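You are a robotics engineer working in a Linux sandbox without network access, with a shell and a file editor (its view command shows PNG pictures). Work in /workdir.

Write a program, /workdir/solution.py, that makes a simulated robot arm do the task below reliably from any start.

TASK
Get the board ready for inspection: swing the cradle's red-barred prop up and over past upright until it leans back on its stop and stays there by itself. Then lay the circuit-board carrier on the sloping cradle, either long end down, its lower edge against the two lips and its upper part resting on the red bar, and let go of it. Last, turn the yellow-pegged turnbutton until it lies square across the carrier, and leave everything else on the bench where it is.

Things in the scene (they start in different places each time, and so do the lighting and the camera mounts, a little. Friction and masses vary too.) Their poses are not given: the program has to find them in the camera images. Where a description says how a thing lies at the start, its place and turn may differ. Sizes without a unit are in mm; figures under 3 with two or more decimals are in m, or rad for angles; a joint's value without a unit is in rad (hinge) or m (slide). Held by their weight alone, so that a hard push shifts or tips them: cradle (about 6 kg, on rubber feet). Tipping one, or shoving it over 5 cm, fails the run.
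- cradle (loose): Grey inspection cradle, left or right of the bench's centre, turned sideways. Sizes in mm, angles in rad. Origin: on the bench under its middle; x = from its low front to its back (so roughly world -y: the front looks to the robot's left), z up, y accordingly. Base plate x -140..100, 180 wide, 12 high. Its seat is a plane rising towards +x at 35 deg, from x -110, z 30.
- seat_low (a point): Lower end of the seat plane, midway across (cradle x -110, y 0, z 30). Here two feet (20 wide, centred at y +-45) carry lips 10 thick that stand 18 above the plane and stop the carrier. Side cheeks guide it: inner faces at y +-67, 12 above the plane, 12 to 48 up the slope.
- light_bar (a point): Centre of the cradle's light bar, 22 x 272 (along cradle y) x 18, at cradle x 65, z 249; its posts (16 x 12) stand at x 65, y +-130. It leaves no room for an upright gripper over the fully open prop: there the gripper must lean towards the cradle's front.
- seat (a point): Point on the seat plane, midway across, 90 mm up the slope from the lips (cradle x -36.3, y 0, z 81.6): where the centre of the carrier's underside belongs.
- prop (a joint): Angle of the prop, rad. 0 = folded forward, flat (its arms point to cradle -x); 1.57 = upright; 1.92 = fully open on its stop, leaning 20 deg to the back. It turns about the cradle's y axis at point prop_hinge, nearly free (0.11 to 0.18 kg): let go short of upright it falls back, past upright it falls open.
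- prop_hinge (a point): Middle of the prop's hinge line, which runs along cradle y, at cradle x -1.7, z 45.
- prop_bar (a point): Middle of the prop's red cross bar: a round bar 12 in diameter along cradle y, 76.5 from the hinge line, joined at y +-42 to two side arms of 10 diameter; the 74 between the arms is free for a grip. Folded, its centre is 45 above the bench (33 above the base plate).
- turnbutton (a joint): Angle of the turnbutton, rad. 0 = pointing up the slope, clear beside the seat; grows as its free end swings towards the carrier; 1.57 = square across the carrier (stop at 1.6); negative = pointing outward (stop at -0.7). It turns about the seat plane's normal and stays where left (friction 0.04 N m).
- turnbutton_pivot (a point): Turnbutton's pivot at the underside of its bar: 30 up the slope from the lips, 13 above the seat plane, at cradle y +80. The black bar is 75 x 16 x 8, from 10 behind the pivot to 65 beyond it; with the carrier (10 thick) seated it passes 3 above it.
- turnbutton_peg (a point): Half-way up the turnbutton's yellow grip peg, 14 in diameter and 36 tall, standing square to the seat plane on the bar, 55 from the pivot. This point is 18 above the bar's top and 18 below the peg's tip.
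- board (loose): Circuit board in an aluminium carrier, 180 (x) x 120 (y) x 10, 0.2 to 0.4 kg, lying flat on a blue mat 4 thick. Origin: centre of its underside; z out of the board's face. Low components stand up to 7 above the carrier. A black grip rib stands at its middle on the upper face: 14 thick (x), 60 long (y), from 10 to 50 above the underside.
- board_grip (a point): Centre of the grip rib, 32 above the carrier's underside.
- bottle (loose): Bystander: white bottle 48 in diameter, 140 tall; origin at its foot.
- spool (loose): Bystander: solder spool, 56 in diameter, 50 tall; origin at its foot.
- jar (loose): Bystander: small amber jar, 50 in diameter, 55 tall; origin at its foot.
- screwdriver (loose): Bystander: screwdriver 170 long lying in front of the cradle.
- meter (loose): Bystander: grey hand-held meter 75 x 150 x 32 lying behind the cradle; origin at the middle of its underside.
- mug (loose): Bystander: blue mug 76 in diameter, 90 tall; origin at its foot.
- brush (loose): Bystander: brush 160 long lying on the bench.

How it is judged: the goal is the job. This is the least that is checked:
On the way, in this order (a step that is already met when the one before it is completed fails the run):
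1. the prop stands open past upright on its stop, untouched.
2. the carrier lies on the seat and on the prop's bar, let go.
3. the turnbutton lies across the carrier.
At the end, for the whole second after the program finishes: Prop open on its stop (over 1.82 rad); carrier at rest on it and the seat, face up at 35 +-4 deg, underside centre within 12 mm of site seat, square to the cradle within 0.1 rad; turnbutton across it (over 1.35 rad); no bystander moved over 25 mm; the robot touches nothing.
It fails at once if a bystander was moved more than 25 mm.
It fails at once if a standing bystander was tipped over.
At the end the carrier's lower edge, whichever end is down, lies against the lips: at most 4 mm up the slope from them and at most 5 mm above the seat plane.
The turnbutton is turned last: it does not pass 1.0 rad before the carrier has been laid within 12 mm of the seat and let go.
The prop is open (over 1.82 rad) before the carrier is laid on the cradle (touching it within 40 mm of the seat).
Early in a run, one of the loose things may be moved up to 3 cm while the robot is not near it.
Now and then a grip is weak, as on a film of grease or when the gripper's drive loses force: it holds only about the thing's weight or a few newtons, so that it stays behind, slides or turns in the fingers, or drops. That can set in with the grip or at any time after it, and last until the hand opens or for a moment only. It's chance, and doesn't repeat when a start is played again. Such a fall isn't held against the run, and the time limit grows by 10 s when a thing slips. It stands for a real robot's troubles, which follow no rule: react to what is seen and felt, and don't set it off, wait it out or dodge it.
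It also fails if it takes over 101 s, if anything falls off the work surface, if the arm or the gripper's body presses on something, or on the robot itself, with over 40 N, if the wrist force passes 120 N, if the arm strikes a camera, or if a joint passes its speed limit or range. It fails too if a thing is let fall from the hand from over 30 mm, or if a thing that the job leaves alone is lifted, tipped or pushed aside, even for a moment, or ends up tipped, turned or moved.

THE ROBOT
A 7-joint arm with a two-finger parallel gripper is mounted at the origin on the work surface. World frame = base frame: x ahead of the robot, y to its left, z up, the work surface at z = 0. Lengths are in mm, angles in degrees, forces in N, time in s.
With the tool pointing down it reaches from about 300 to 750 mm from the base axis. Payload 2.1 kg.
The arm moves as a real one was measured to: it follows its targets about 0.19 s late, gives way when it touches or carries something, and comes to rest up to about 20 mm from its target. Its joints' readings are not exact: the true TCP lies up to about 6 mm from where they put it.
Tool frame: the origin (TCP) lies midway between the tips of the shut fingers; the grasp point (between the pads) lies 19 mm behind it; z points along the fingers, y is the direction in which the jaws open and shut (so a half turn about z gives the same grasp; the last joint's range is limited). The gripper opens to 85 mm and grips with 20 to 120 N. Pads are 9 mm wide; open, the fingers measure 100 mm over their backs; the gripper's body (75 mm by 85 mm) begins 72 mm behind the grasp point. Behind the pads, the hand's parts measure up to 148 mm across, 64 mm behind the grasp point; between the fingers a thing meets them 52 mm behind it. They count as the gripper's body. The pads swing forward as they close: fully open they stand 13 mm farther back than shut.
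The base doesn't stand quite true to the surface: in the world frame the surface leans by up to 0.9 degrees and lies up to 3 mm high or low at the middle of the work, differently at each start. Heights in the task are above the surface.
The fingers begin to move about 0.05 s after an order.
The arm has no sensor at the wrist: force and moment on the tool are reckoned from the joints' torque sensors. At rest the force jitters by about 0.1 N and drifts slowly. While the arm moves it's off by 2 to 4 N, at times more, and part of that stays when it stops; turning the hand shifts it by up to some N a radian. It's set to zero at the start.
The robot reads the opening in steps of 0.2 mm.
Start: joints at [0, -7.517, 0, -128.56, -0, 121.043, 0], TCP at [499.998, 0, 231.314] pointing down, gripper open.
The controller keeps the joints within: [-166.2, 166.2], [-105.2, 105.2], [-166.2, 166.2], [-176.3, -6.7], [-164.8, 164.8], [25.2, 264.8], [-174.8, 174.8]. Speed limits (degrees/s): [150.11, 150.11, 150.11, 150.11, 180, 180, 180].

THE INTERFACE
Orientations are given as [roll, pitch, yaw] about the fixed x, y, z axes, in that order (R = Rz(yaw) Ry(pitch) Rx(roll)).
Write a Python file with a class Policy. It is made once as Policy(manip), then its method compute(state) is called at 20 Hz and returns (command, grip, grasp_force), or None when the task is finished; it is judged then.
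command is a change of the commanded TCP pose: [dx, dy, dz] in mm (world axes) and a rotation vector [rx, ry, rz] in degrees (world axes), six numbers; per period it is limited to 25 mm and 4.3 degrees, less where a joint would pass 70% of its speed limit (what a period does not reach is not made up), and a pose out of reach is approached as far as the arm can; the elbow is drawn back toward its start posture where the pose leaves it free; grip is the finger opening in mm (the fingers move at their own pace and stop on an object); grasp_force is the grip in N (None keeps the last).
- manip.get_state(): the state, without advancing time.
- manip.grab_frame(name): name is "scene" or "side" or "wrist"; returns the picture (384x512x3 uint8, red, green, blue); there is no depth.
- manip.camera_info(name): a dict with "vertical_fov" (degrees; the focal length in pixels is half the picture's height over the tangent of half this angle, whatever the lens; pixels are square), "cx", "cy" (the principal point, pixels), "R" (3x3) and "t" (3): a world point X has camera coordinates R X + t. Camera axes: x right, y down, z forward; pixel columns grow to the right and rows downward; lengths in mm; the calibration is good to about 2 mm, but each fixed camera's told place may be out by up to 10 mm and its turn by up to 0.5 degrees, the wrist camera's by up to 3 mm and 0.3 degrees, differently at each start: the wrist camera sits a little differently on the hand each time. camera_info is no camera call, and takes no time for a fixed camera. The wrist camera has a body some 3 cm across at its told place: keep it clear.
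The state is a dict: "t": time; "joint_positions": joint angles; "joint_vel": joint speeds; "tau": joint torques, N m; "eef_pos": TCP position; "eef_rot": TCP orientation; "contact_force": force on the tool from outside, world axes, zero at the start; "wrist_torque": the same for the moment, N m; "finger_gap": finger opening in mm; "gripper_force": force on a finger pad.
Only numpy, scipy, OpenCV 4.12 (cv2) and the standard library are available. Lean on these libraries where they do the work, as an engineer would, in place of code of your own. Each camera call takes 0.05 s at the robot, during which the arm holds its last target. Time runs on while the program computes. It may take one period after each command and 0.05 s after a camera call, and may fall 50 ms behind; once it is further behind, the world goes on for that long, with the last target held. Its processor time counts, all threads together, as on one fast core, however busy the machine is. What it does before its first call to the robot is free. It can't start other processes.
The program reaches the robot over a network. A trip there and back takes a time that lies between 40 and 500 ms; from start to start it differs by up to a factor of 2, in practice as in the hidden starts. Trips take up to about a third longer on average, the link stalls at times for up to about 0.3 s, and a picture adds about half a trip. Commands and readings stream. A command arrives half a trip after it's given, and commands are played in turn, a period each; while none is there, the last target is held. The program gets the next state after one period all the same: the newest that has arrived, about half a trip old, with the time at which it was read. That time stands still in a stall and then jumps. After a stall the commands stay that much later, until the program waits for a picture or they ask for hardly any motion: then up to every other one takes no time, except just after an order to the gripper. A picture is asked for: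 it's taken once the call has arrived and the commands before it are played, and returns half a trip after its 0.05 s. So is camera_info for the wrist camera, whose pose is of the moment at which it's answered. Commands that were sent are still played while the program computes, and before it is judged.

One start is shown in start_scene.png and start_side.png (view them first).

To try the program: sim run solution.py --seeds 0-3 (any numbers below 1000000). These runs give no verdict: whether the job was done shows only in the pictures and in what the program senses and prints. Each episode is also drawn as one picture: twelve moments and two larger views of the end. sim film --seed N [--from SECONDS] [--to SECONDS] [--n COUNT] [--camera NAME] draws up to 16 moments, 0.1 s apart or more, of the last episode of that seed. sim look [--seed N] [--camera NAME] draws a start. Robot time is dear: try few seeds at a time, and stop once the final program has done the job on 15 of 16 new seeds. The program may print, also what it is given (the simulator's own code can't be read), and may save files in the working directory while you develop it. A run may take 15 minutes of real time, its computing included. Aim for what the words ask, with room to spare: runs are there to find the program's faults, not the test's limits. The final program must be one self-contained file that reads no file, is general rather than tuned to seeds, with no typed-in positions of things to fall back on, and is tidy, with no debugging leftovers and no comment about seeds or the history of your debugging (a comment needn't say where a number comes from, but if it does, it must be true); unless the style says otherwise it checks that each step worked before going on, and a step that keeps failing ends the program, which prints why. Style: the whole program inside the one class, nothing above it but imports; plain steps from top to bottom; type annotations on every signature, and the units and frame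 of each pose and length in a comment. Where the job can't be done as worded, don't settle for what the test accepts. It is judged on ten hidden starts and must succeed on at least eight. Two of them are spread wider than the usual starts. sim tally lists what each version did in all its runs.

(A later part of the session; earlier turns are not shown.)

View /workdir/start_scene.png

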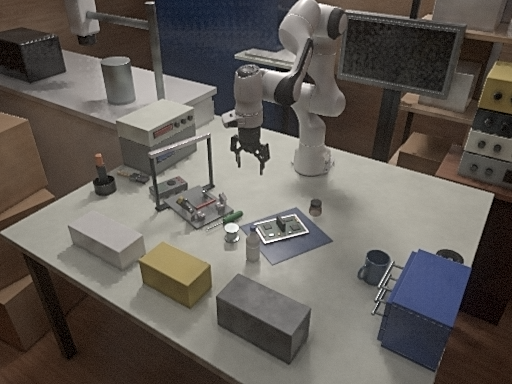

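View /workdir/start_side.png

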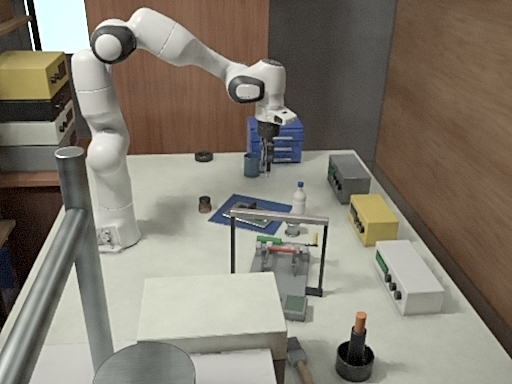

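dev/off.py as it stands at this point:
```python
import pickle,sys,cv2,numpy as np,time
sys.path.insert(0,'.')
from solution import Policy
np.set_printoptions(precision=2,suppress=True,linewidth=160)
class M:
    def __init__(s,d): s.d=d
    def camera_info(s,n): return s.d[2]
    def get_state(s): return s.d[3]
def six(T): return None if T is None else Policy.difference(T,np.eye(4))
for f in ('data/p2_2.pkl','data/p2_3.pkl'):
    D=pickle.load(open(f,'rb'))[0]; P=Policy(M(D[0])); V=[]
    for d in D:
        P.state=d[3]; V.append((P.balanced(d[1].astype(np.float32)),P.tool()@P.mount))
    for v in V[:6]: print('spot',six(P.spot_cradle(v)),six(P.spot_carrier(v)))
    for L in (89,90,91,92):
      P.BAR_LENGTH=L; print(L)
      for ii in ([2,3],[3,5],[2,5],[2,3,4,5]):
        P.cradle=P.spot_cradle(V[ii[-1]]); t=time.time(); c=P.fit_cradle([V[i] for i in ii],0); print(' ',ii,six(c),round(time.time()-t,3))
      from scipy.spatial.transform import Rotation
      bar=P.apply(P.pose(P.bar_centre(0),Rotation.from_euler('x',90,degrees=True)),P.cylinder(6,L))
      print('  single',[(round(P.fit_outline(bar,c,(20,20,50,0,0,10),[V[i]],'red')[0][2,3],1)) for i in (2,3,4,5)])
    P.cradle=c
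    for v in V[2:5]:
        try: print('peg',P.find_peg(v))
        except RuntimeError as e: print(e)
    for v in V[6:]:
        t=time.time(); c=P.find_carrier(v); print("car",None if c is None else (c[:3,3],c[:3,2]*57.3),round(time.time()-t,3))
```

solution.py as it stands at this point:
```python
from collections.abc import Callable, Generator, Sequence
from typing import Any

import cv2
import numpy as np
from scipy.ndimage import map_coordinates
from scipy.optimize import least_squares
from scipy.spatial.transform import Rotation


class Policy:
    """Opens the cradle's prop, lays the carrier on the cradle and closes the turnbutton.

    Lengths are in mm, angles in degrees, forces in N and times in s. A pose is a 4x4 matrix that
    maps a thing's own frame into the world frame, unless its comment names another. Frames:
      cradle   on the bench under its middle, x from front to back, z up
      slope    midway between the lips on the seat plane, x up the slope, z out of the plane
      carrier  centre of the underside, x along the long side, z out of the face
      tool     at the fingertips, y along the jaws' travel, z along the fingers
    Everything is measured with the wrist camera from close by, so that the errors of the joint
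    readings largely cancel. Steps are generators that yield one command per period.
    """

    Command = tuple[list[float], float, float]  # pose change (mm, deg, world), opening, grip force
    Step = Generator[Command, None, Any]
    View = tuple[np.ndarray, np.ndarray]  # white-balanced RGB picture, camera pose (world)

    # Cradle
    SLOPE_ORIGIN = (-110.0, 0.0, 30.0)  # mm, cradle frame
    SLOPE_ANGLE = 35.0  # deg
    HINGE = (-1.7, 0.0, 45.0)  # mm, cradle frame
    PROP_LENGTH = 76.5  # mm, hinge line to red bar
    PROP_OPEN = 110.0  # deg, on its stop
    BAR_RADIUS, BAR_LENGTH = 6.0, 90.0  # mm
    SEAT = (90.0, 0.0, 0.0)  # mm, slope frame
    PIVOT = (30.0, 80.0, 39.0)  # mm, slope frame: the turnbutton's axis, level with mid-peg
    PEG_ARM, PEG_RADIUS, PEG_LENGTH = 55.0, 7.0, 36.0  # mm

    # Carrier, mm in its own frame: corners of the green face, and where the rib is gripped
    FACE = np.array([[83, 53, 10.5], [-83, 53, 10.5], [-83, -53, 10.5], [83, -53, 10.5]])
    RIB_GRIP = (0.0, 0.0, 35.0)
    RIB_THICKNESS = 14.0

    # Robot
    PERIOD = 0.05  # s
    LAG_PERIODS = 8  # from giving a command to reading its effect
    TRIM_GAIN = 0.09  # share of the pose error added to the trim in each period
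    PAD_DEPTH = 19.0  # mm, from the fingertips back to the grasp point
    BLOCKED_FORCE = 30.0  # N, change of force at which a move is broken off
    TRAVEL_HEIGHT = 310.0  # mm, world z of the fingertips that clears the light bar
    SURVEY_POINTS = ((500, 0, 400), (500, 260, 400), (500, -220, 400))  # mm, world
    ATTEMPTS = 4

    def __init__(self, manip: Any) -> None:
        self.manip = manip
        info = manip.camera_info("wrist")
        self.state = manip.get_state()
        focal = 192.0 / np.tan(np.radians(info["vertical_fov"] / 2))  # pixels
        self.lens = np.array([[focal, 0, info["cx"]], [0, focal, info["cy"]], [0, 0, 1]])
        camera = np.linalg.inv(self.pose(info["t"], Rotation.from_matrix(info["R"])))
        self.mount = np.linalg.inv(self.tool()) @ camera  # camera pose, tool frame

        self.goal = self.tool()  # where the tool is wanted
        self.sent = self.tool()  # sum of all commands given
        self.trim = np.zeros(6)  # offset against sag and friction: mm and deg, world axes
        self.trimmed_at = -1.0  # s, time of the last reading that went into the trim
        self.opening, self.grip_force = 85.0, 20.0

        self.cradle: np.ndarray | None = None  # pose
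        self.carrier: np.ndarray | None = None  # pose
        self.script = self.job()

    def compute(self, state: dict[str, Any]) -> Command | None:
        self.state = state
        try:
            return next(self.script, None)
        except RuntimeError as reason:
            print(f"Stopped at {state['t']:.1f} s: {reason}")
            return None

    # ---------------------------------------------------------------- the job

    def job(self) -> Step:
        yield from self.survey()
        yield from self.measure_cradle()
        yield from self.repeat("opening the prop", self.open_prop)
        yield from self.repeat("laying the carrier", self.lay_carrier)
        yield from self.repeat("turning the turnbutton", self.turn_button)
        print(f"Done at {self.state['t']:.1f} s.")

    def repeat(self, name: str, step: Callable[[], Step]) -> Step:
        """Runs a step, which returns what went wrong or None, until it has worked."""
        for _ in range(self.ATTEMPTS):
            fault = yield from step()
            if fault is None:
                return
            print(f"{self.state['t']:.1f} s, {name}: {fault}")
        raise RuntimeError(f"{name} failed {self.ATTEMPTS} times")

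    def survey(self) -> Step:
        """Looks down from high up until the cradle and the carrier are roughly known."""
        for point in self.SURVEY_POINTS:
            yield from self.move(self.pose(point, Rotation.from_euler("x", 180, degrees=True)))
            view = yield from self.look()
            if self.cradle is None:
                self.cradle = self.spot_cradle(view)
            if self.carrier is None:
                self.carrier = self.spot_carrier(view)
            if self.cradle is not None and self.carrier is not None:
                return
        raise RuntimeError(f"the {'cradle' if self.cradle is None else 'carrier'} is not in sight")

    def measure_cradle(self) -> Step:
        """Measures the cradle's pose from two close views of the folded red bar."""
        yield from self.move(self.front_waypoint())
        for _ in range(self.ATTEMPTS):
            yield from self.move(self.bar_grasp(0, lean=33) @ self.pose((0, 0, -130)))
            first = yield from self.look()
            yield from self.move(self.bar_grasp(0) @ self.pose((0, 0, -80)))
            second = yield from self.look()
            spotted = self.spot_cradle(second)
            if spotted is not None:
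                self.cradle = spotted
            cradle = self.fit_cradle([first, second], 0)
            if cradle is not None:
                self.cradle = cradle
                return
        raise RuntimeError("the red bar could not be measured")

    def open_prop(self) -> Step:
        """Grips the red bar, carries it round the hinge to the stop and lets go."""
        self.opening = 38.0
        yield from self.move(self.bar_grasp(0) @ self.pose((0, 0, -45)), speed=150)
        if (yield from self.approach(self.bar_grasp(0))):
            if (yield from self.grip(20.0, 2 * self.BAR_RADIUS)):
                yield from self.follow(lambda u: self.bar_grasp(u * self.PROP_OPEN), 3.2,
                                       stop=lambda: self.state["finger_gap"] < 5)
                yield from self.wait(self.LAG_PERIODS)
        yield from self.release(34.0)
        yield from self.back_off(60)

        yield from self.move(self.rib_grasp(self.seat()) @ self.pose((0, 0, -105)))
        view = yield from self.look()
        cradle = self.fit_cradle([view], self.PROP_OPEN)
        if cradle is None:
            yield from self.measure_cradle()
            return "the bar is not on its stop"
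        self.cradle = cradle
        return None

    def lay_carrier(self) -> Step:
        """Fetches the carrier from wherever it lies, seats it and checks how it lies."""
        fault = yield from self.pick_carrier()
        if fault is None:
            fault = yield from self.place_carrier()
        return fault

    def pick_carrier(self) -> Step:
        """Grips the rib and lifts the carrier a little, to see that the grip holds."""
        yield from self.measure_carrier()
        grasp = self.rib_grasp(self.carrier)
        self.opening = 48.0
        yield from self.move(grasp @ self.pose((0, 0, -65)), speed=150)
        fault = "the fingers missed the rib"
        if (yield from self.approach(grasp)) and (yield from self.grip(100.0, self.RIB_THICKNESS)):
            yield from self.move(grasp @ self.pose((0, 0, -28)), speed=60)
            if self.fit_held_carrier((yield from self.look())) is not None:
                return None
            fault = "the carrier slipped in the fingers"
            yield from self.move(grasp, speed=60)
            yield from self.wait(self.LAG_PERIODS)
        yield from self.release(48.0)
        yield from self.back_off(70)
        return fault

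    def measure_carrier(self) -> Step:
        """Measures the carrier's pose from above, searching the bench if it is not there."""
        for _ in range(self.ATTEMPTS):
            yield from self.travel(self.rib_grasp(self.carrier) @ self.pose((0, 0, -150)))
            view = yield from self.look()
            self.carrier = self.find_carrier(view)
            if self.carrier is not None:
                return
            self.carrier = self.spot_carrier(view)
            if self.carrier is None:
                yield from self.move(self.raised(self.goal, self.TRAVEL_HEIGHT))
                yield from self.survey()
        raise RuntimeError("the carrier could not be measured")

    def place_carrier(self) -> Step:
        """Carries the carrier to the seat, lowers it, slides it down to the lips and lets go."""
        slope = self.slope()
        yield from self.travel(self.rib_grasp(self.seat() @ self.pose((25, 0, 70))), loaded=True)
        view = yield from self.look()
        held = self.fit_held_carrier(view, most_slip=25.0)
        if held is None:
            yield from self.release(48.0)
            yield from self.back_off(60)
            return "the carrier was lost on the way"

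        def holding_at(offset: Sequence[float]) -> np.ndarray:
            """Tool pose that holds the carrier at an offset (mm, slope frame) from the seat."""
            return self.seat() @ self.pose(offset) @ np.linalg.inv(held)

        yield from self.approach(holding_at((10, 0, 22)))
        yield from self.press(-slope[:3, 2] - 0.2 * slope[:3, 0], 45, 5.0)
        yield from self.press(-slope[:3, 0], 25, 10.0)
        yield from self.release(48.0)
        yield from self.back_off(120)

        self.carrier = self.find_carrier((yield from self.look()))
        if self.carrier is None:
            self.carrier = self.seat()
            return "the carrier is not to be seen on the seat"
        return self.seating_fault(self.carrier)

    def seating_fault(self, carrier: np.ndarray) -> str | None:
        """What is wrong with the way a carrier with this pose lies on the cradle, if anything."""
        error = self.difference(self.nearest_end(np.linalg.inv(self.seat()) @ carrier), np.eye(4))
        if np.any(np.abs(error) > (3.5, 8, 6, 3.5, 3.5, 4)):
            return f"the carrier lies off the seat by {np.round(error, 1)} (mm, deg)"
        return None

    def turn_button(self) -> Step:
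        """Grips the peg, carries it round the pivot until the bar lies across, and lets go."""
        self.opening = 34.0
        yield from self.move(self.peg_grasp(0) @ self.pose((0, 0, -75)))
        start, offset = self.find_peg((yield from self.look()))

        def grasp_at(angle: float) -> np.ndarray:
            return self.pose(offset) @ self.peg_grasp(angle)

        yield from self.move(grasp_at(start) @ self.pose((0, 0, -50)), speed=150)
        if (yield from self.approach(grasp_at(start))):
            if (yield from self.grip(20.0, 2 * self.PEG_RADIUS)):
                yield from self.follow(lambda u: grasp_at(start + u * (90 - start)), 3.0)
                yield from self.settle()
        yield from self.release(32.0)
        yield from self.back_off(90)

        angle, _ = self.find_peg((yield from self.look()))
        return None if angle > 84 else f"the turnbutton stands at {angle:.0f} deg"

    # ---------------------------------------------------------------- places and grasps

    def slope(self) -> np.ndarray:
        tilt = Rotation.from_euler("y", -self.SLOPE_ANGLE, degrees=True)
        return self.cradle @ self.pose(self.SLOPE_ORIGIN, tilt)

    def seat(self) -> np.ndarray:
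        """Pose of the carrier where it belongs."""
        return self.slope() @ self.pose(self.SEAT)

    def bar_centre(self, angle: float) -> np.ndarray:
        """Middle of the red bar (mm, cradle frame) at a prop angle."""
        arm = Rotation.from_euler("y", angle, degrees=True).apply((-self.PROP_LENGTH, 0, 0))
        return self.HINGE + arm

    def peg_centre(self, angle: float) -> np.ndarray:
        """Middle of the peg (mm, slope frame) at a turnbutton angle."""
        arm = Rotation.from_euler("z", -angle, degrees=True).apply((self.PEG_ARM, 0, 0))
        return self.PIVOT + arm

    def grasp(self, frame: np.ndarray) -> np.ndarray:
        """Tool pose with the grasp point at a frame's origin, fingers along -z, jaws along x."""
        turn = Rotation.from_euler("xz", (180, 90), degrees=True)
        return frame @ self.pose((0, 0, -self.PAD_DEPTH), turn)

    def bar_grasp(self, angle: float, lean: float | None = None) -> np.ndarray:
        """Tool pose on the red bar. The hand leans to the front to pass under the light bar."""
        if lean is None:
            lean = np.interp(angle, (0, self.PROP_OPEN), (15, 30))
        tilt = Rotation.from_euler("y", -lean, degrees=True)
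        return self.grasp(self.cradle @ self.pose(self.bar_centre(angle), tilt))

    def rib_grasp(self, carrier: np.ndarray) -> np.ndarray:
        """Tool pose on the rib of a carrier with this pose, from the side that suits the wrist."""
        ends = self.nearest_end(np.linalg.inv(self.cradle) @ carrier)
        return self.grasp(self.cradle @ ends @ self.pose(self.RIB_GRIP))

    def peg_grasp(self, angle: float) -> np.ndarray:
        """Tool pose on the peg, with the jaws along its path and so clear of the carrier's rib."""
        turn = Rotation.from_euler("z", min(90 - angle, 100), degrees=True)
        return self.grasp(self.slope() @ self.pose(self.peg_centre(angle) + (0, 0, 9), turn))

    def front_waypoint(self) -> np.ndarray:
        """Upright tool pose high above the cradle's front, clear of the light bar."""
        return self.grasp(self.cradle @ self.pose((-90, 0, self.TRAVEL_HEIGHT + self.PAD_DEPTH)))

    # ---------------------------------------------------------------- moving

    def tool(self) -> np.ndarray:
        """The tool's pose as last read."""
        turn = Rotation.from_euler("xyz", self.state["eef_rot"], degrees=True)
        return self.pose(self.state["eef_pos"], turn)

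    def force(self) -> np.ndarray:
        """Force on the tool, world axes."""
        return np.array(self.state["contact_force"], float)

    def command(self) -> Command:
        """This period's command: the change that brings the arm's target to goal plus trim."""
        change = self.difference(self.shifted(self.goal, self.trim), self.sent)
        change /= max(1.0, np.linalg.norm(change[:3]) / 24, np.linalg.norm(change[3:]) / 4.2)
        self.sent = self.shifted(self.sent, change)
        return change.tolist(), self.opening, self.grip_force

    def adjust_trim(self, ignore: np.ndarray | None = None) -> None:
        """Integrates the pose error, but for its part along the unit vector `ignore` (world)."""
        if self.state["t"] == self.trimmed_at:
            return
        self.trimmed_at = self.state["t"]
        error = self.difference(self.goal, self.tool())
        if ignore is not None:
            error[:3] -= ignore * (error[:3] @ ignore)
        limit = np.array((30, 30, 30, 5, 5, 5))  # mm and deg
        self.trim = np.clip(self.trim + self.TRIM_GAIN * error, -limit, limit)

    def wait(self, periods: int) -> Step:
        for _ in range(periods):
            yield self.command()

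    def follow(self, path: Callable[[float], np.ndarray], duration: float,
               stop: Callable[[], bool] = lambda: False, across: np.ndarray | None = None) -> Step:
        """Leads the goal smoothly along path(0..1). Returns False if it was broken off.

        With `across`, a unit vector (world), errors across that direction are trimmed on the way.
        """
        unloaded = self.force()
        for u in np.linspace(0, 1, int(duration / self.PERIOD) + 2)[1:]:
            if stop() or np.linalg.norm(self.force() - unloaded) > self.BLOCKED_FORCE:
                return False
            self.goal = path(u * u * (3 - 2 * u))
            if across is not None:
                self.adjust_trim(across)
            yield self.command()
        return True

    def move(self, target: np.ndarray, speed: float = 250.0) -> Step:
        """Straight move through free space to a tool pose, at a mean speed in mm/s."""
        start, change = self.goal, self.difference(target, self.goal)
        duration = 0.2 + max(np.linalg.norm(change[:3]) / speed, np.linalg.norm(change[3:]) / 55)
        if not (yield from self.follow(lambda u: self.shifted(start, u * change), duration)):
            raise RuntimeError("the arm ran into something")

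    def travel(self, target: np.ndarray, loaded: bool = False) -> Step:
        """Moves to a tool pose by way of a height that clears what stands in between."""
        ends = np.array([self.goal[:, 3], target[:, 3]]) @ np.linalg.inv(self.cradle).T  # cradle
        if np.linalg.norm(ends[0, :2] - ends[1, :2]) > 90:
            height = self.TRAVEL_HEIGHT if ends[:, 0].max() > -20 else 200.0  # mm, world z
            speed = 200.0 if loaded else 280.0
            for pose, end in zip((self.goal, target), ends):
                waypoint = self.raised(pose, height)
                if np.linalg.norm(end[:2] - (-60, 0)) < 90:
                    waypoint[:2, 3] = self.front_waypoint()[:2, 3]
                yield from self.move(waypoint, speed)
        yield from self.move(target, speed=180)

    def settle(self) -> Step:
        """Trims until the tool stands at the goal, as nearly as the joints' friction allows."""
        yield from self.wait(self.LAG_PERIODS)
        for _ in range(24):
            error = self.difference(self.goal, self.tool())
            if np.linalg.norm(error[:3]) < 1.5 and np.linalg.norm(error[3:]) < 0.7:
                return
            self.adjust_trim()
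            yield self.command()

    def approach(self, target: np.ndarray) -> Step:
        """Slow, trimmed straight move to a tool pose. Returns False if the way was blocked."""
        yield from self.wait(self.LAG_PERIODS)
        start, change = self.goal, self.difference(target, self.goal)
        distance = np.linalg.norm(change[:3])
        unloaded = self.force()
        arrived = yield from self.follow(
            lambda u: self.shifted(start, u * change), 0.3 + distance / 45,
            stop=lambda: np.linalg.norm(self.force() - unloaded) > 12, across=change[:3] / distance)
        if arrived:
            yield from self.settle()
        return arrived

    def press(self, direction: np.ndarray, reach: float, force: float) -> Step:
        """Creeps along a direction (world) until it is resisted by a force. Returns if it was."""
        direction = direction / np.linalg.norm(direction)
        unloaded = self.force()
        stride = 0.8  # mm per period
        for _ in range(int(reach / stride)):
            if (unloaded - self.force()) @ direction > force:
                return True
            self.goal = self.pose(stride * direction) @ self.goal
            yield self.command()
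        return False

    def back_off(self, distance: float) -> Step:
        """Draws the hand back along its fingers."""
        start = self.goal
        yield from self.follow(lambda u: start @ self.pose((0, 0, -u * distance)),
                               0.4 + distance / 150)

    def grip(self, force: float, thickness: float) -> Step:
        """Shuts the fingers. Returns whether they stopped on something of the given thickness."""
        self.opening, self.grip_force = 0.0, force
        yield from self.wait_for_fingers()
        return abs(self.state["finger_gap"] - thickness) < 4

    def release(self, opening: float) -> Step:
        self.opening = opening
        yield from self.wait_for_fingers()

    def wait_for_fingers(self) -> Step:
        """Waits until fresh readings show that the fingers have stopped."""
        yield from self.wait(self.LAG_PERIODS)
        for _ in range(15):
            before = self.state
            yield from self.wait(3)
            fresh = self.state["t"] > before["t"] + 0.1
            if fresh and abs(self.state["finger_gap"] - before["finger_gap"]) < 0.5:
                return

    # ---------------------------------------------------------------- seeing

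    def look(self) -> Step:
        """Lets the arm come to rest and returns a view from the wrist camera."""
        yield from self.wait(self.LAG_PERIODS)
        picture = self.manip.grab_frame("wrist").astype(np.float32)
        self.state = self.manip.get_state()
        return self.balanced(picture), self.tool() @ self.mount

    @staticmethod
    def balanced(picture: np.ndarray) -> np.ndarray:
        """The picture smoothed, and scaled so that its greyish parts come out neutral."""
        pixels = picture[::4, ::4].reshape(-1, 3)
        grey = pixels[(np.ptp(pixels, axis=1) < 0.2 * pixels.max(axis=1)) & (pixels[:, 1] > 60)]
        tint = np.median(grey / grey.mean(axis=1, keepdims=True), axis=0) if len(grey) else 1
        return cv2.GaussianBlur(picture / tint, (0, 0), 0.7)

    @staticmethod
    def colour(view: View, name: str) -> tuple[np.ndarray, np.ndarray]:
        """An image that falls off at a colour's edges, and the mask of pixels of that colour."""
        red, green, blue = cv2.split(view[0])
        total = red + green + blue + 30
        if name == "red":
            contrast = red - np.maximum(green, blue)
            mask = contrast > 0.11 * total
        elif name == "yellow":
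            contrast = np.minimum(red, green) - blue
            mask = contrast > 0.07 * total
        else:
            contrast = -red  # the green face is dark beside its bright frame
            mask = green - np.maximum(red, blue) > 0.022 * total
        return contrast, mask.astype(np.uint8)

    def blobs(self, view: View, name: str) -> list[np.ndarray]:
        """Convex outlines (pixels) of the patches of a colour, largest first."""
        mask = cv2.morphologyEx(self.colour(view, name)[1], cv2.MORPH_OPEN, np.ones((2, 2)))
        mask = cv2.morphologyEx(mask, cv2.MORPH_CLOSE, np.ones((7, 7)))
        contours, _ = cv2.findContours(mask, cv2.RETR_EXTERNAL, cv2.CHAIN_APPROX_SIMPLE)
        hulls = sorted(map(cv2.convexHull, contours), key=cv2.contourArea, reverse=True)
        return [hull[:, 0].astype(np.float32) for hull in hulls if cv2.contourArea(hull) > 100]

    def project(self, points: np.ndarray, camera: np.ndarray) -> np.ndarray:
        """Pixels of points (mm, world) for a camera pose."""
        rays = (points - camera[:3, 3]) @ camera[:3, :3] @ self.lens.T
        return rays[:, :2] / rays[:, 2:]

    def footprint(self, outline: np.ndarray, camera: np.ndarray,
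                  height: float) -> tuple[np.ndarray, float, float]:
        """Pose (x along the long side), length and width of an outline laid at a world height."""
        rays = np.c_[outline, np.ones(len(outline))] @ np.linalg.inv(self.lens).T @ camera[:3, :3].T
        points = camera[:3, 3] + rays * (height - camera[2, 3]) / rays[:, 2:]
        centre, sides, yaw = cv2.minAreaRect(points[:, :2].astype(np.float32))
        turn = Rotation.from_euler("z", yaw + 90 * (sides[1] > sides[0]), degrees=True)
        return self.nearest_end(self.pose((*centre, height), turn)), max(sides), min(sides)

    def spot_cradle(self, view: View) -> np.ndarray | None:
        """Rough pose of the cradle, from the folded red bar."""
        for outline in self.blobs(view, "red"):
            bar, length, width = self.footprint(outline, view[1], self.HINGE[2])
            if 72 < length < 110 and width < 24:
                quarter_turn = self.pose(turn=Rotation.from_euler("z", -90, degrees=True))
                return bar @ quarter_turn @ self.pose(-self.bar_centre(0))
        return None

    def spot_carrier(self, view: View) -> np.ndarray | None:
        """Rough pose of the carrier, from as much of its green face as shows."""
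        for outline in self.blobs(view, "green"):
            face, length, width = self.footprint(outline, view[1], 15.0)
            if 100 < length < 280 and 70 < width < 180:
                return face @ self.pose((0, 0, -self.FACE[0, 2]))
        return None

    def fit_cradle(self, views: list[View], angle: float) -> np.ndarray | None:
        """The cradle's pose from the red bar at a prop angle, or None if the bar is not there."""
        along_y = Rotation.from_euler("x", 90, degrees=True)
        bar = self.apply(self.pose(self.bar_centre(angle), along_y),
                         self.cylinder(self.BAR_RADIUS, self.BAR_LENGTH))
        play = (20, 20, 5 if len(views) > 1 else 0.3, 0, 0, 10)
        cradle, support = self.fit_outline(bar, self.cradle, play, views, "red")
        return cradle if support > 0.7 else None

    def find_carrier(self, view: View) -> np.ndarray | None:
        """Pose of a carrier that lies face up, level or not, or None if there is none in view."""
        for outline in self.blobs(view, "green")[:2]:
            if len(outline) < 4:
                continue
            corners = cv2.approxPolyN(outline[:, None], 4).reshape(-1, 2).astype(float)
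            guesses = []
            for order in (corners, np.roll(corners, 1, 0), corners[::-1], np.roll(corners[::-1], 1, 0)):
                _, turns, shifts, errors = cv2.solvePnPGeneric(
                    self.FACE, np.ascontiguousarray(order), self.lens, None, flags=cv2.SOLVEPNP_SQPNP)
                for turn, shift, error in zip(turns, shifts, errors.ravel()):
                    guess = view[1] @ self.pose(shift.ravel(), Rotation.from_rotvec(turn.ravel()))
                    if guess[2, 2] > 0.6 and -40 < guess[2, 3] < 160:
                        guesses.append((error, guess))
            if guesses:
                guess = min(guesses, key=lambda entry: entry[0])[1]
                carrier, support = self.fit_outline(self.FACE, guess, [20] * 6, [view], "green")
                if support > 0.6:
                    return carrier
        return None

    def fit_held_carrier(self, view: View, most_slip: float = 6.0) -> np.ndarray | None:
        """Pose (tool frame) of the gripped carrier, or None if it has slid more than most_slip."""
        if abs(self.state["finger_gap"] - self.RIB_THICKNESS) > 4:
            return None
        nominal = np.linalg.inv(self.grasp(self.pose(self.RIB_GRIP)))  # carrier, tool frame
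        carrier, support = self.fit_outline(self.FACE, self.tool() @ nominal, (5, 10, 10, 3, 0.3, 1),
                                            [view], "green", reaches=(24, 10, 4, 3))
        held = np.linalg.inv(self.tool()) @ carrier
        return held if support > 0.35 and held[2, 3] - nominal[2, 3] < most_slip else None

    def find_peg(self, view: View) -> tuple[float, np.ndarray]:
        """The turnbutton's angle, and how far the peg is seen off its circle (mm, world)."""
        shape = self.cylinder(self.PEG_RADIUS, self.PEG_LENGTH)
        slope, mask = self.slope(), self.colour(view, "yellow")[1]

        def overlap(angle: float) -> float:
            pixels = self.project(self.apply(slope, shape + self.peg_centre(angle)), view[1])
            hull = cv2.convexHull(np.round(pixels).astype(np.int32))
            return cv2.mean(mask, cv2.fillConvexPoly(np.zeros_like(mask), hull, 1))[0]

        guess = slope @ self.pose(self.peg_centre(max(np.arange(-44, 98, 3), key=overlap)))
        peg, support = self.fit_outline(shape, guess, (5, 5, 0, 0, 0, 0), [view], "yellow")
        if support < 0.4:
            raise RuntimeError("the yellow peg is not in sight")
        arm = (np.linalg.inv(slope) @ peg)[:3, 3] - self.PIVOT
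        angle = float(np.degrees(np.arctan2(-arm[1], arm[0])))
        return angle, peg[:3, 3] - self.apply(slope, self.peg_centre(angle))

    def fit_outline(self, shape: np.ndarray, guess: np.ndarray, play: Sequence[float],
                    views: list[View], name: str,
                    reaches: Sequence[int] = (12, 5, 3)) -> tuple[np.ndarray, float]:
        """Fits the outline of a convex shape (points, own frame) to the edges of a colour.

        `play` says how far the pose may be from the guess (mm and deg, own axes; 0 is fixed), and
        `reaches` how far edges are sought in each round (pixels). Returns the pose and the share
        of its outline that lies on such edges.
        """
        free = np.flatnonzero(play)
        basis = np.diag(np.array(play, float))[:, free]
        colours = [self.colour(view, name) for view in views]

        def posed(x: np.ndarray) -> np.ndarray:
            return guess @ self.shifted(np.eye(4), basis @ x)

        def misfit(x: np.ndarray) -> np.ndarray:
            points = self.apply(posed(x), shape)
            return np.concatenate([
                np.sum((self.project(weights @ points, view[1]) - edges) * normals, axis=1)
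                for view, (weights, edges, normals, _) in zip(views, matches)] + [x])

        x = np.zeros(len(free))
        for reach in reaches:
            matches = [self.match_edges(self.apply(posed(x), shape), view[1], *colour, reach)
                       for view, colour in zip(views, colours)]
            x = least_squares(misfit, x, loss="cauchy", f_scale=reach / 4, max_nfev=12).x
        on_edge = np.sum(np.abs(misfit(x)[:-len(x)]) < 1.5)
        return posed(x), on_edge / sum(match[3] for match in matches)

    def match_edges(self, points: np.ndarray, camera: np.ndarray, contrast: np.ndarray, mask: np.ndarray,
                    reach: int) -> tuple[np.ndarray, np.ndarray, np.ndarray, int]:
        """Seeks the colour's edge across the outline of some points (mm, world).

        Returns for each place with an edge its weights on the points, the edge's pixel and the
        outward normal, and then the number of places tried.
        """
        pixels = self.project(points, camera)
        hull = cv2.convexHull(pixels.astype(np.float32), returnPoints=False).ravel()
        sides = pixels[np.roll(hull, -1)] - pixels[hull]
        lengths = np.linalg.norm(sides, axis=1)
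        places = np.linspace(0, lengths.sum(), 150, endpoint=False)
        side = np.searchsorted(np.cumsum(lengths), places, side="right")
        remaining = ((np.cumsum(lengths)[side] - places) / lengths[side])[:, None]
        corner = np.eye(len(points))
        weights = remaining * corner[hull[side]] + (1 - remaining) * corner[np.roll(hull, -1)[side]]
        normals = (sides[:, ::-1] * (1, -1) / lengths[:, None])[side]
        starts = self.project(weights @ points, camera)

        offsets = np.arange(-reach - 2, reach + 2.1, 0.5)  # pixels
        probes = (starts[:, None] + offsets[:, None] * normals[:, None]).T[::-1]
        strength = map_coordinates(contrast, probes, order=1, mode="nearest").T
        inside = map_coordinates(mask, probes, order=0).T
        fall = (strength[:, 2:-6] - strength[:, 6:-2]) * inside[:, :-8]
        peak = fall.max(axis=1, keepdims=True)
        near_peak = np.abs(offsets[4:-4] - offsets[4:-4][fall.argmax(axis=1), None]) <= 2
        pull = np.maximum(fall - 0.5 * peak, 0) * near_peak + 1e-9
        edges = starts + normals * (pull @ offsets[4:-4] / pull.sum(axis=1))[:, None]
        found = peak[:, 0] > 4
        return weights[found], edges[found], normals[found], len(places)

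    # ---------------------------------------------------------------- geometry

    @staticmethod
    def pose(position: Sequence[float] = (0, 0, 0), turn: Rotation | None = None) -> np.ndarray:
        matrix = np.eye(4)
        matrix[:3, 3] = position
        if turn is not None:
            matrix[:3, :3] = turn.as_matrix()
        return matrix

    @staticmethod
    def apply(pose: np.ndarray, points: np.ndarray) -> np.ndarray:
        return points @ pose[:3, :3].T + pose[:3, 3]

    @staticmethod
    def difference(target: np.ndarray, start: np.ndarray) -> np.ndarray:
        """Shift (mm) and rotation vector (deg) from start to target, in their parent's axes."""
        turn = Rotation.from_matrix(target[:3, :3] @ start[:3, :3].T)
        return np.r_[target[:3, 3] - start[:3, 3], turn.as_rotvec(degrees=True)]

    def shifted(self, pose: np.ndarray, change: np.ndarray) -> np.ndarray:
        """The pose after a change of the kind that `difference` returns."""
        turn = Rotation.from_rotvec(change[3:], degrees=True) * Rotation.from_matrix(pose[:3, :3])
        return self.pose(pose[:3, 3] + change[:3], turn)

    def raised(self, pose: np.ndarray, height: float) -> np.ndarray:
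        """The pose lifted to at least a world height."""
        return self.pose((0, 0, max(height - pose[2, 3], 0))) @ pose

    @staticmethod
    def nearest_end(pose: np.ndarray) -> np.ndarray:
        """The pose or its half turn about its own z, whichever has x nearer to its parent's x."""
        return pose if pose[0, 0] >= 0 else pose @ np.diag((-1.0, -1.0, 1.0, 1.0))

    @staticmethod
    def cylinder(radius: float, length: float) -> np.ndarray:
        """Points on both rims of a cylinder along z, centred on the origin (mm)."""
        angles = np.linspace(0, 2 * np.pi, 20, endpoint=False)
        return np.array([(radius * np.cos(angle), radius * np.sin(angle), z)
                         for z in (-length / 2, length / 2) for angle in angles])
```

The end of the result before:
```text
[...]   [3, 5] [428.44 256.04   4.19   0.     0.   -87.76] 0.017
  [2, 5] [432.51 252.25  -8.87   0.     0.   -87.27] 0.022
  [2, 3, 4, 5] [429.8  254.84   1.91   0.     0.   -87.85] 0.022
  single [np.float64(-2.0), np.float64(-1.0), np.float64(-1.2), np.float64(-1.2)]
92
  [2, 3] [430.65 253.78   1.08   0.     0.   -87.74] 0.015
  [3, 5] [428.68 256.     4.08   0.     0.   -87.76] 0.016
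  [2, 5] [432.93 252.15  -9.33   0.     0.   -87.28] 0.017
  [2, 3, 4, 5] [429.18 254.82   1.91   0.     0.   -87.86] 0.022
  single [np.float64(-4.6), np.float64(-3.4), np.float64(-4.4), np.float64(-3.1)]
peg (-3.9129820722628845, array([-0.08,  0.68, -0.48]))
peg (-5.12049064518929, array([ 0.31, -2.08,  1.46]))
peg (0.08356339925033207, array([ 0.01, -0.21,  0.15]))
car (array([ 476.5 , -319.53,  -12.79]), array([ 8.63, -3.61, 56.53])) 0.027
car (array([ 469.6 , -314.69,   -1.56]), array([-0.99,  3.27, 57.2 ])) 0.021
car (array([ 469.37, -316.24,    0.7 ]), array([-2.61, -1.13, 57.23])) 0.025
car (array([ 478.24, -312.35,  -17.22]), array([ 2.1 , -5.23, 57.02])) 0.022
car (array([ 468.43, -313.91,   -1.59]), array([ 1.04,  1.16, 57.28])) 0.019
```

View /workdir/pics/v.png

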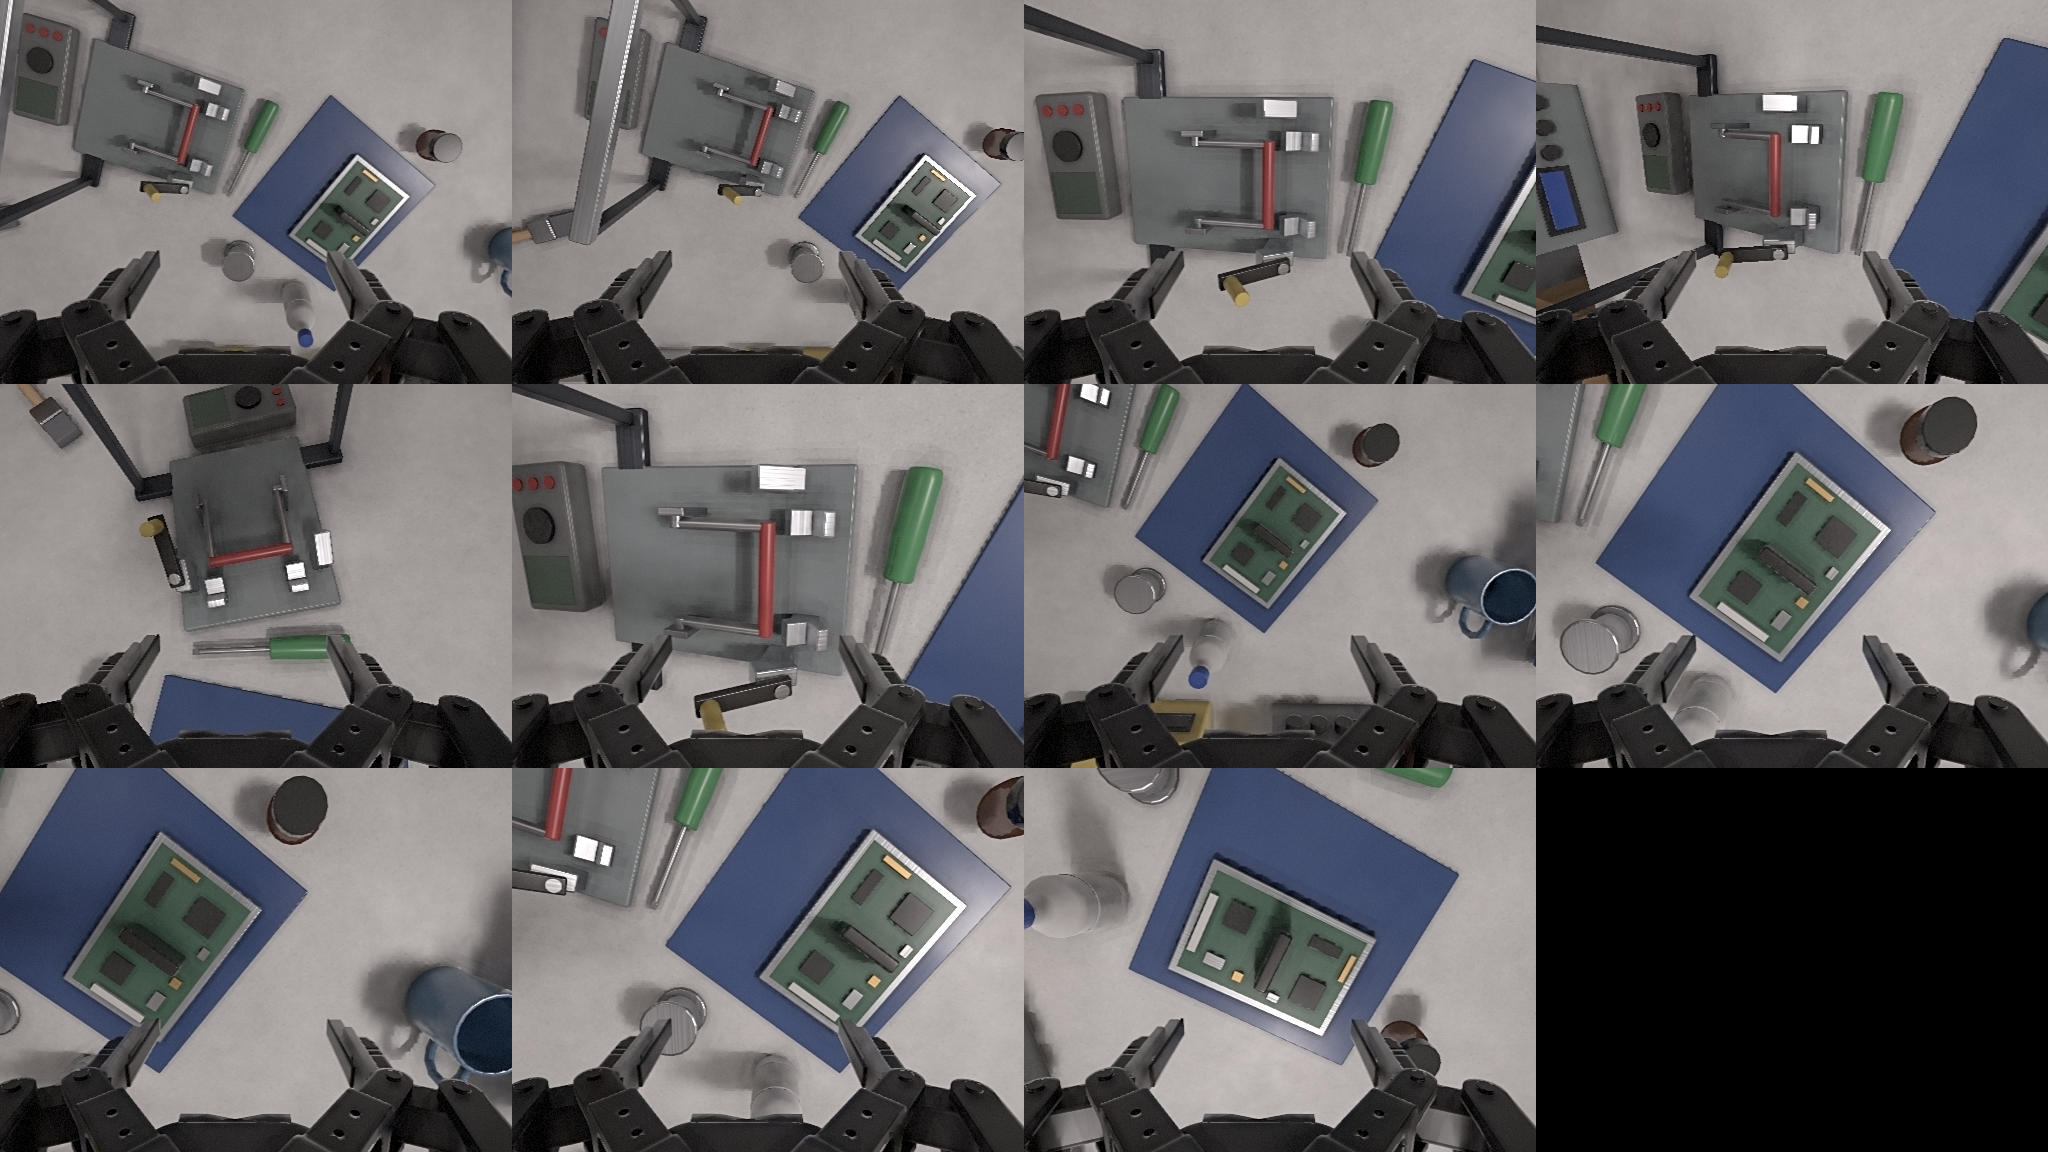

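```bash
cd /workdir; python3 - <<'E'
s=open('solution.py').read()
a=s.index('    def fit_outline'); b=s.index('    def match_edges')
s=s[:a]+'''    def fit_outline(self, shape: np.ndarray, guess: np.ndarray, play: Sequence[float], view: View,
                    name: str, reach: int = 14) -> tuple[np.ndarray, float]:
        """Fits the outline of a convex shape (points, own frame) to the edges of a colour.

        `play` says how far the pose may be from the guess (mm and deg, own axes; 0 is fixed), and
        `reach` how far edges are sought at first (pixels). Returns the pose and the share of its
        outline that lies on such edges.
        """
        basis = np.diag(np.array(play, float))[:, np.flatnonzero(play)]
        contrast = self.colour(view, name)[0]
        patches = np.zeros_like(contrast)
        for outline in self.blobs(view, name):
            cv2.fillConvexPoly(patches, outline.astype(np.int32), 100.0)

        def posed(x: np.ndarray) -> np.ndarray:
            return guess @ self.shifted(np.eye(4), basis @ x)

        def misfit(x: np.ndarray) -> np.ndarray:
            pixels = self.project(weights @ self.apply(posed(x), shape), view[1])
            return np.r_[np.sum((pixels - edges) * normals, axis=1), x]

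        x = np.zeros(basis.shape[1])
        for image, span in ((patches, reach), (patches, 7), (contrast, 3), (contrast, 2)):
            weights, edges, normals = self.match_edges(self.apply(posed(x), shape), view[1],
                                                       image, patches, span)
            x = least_squares(misfit, x, loss="cauchy", f_scale=span / 4, max_nfev=20).x
        return posed(x), np.sum(np.abs(misfit(x)[:len(edges)]) < 1.5) / self.OUTLINE_PLACES

'''+s[b:]
s=s.replace('''contrast: np.ndarray, mask: np.ndarray,
                    reach: int) -> tuple[np.ndarray, np.ndarray, np.ndarray, int]:
        """Seeks the colour's edge across the outline of some points (mm, world).

        Returns for each place with an edge its weights on the points, the edge's pixel and the
        outward normal, and then the number of places tried.''','''image: np.ndarray,
                    patches: np.ndarray, reach: int) -> tuple[np.ndarray, np.ndarray, np.ndarray]:
        """Seeks where an image falls off, from within patches, across the outline of world points.

        Returns for each place with such an edge its weights on the points, the edge's pixel and
        the outward normal.''')
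s=s.replace('map_coordinates(contrast,','map_coordinates(image,').replace('map_coordinates(mask, probes, order=0).T','map_coordinates(patches, probes, order=0).T > 0').replace('normals[found], len(places)','normals[found]').replace('lengths.sum(), 150,','lengths.sum(), self.OUTLINE_PLACES,')
s=s.replace('    ATTEMPTS = 4\n','    ATTEMPTS = 4\n    OUTLINE_PLACES = 160  # places round an outline at which its edge is sought\n')
s=s.replace('[view], "','view, "').replace('reaches=(24, 10, 4, 3)','reach=24')
s=s.replace('views: list[View], angle','view: View, angle').replace('''        play = (20, 20, 5 if len(views) > 1 else 0.3, 0, 0, 10)
        cradle, support = self.fit_outline(bar, self.cradle, play, views, "red")''','''        cradle, support = self.fit_outline(bar, self.cradle, (20, 20, 8, 0, 0, 10), view, "red")''').replace('fit_cradle([view],','fit_cradle(view,')
a=s.index('        """Measures the cradle\'s pose from two'); b=s.index('        raise RuntimeError("the red bar could')
s=s[:a]+'''        """Measures the cradle's pose from a close view of the folded red bar."""
        for _ in range(self.ATTEMPTS):
            yield from self.travel(self.bar_grasp(0) @ self.pose((0, 0, -80)))
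            view = yield from self.look()
            spotted = self.spot_cradle(view)
            if spotted is not None:
                self.cradle = spotted
                cradle = self.fit_cradle(view, 0)
                if cradle is not None:
                    self.cradle = cradle
                    return
'''+s[b:]
s=s.replace('''angle: float, lean: float | None = None) -> np''','angle: float) -> np').replace('''        if lean is None:
            lean = np''','        lean = np')
open('solution.py','w').write(s)
s=open('dev/off.py').read()
a=s.index('    for L in'); b=s.index('    P.cradle=c')
s=s[:a]+'''    for v in V[:6]:
        P.cradle=P.spot_cradle(v); c=P.fit_cradle(v,0); print(six(c))
'''+s[b:]
open('dev/off.py','w').write(s.replace("print('spot',six(P.spot_cradle(v)),six(P.spot_carrier(v)))",'pass'))
E
python3 dev/off.py
```

```text
[ 401.62 -167.36   -5.08   -0.     -0.   -108.53]
[ 400.83 -168.07   -4.5    -0.     -0.   -108.48]
[ 401.63 -166.4    -3.28   -0.     -0.   -108.32]
[ 402.62 -167.17   -3.77   -0.     -0.   -108.78]
[ 399.85 -162.58   -1.02   -0.     -0.   -108.4 ]
[ 401.36 -164.78   -2.46   -0.     -0.   -108.2 ]
peg (-3.7964980676966094, array([-0.52, -2.17,  1.56]))
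peg (-5.653976685283528, array([-0.31, -1.54,  1.09]))
peg (-1.76884070589055, array([-0.09, -0.31,  0.22]))
car (array([567.19, 172.41,   7.55]), array([ 3.36,  5.71, 56.92])) 0.028
car (array([566.07, 174.16,   6.75]), array([ 1.91,  4.16, 57.12])) 0.031
car (array([565.64, 173.41,   0.77]), array([ 4.49,  5.33, 56.87])) 0.029
car None 0.057
car (array([561.87, 176.19,   6.1 ]), array([-0.27,  4.57, 57.12])) 0.029
[ 453.25  321.98 -117.99    0.      0.    -85.84]
[433.63 253.18  -4.83   0.     0.   -86.7 ]
[431.32 253.89   1.23   0.     0.   -87.16]
[429.44 253.36   0.62   0.     0.   -88.66]
[429.91 254.24   0.05   0.     0.   -87.75]
[429.18 254.72  -0.56   0.     0.   -87.33]
peg (-2.9249581664510123, array([ 0.16, -1.42,  1.  ]))
the yellow peg is not in sight
peg (-0.6301122149353929, array([ 0.07, -1.16,  0.82]))
car (array([ 469.01, -317.62,   -2.74]), array([ 0.2 ,  6.91, 56.88])) 0.037
car (array([ 469.61, -314.4 ,   -1.4 ]), array([-1.08,  3.97, 57.15])) 0.036
car (array([ 469.66, -316.16,    0.48]), array([-2.93, -1.31, 57.21])) 0.025
car (array([ 468.85, -314.32,    0.18]), array([ 1.12,  2.5 , 57.23])) 0.027
car (array([ 467.51, -313.81,    0.93]), array([-0.06,  2.18, 57.26])) 0.027
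```

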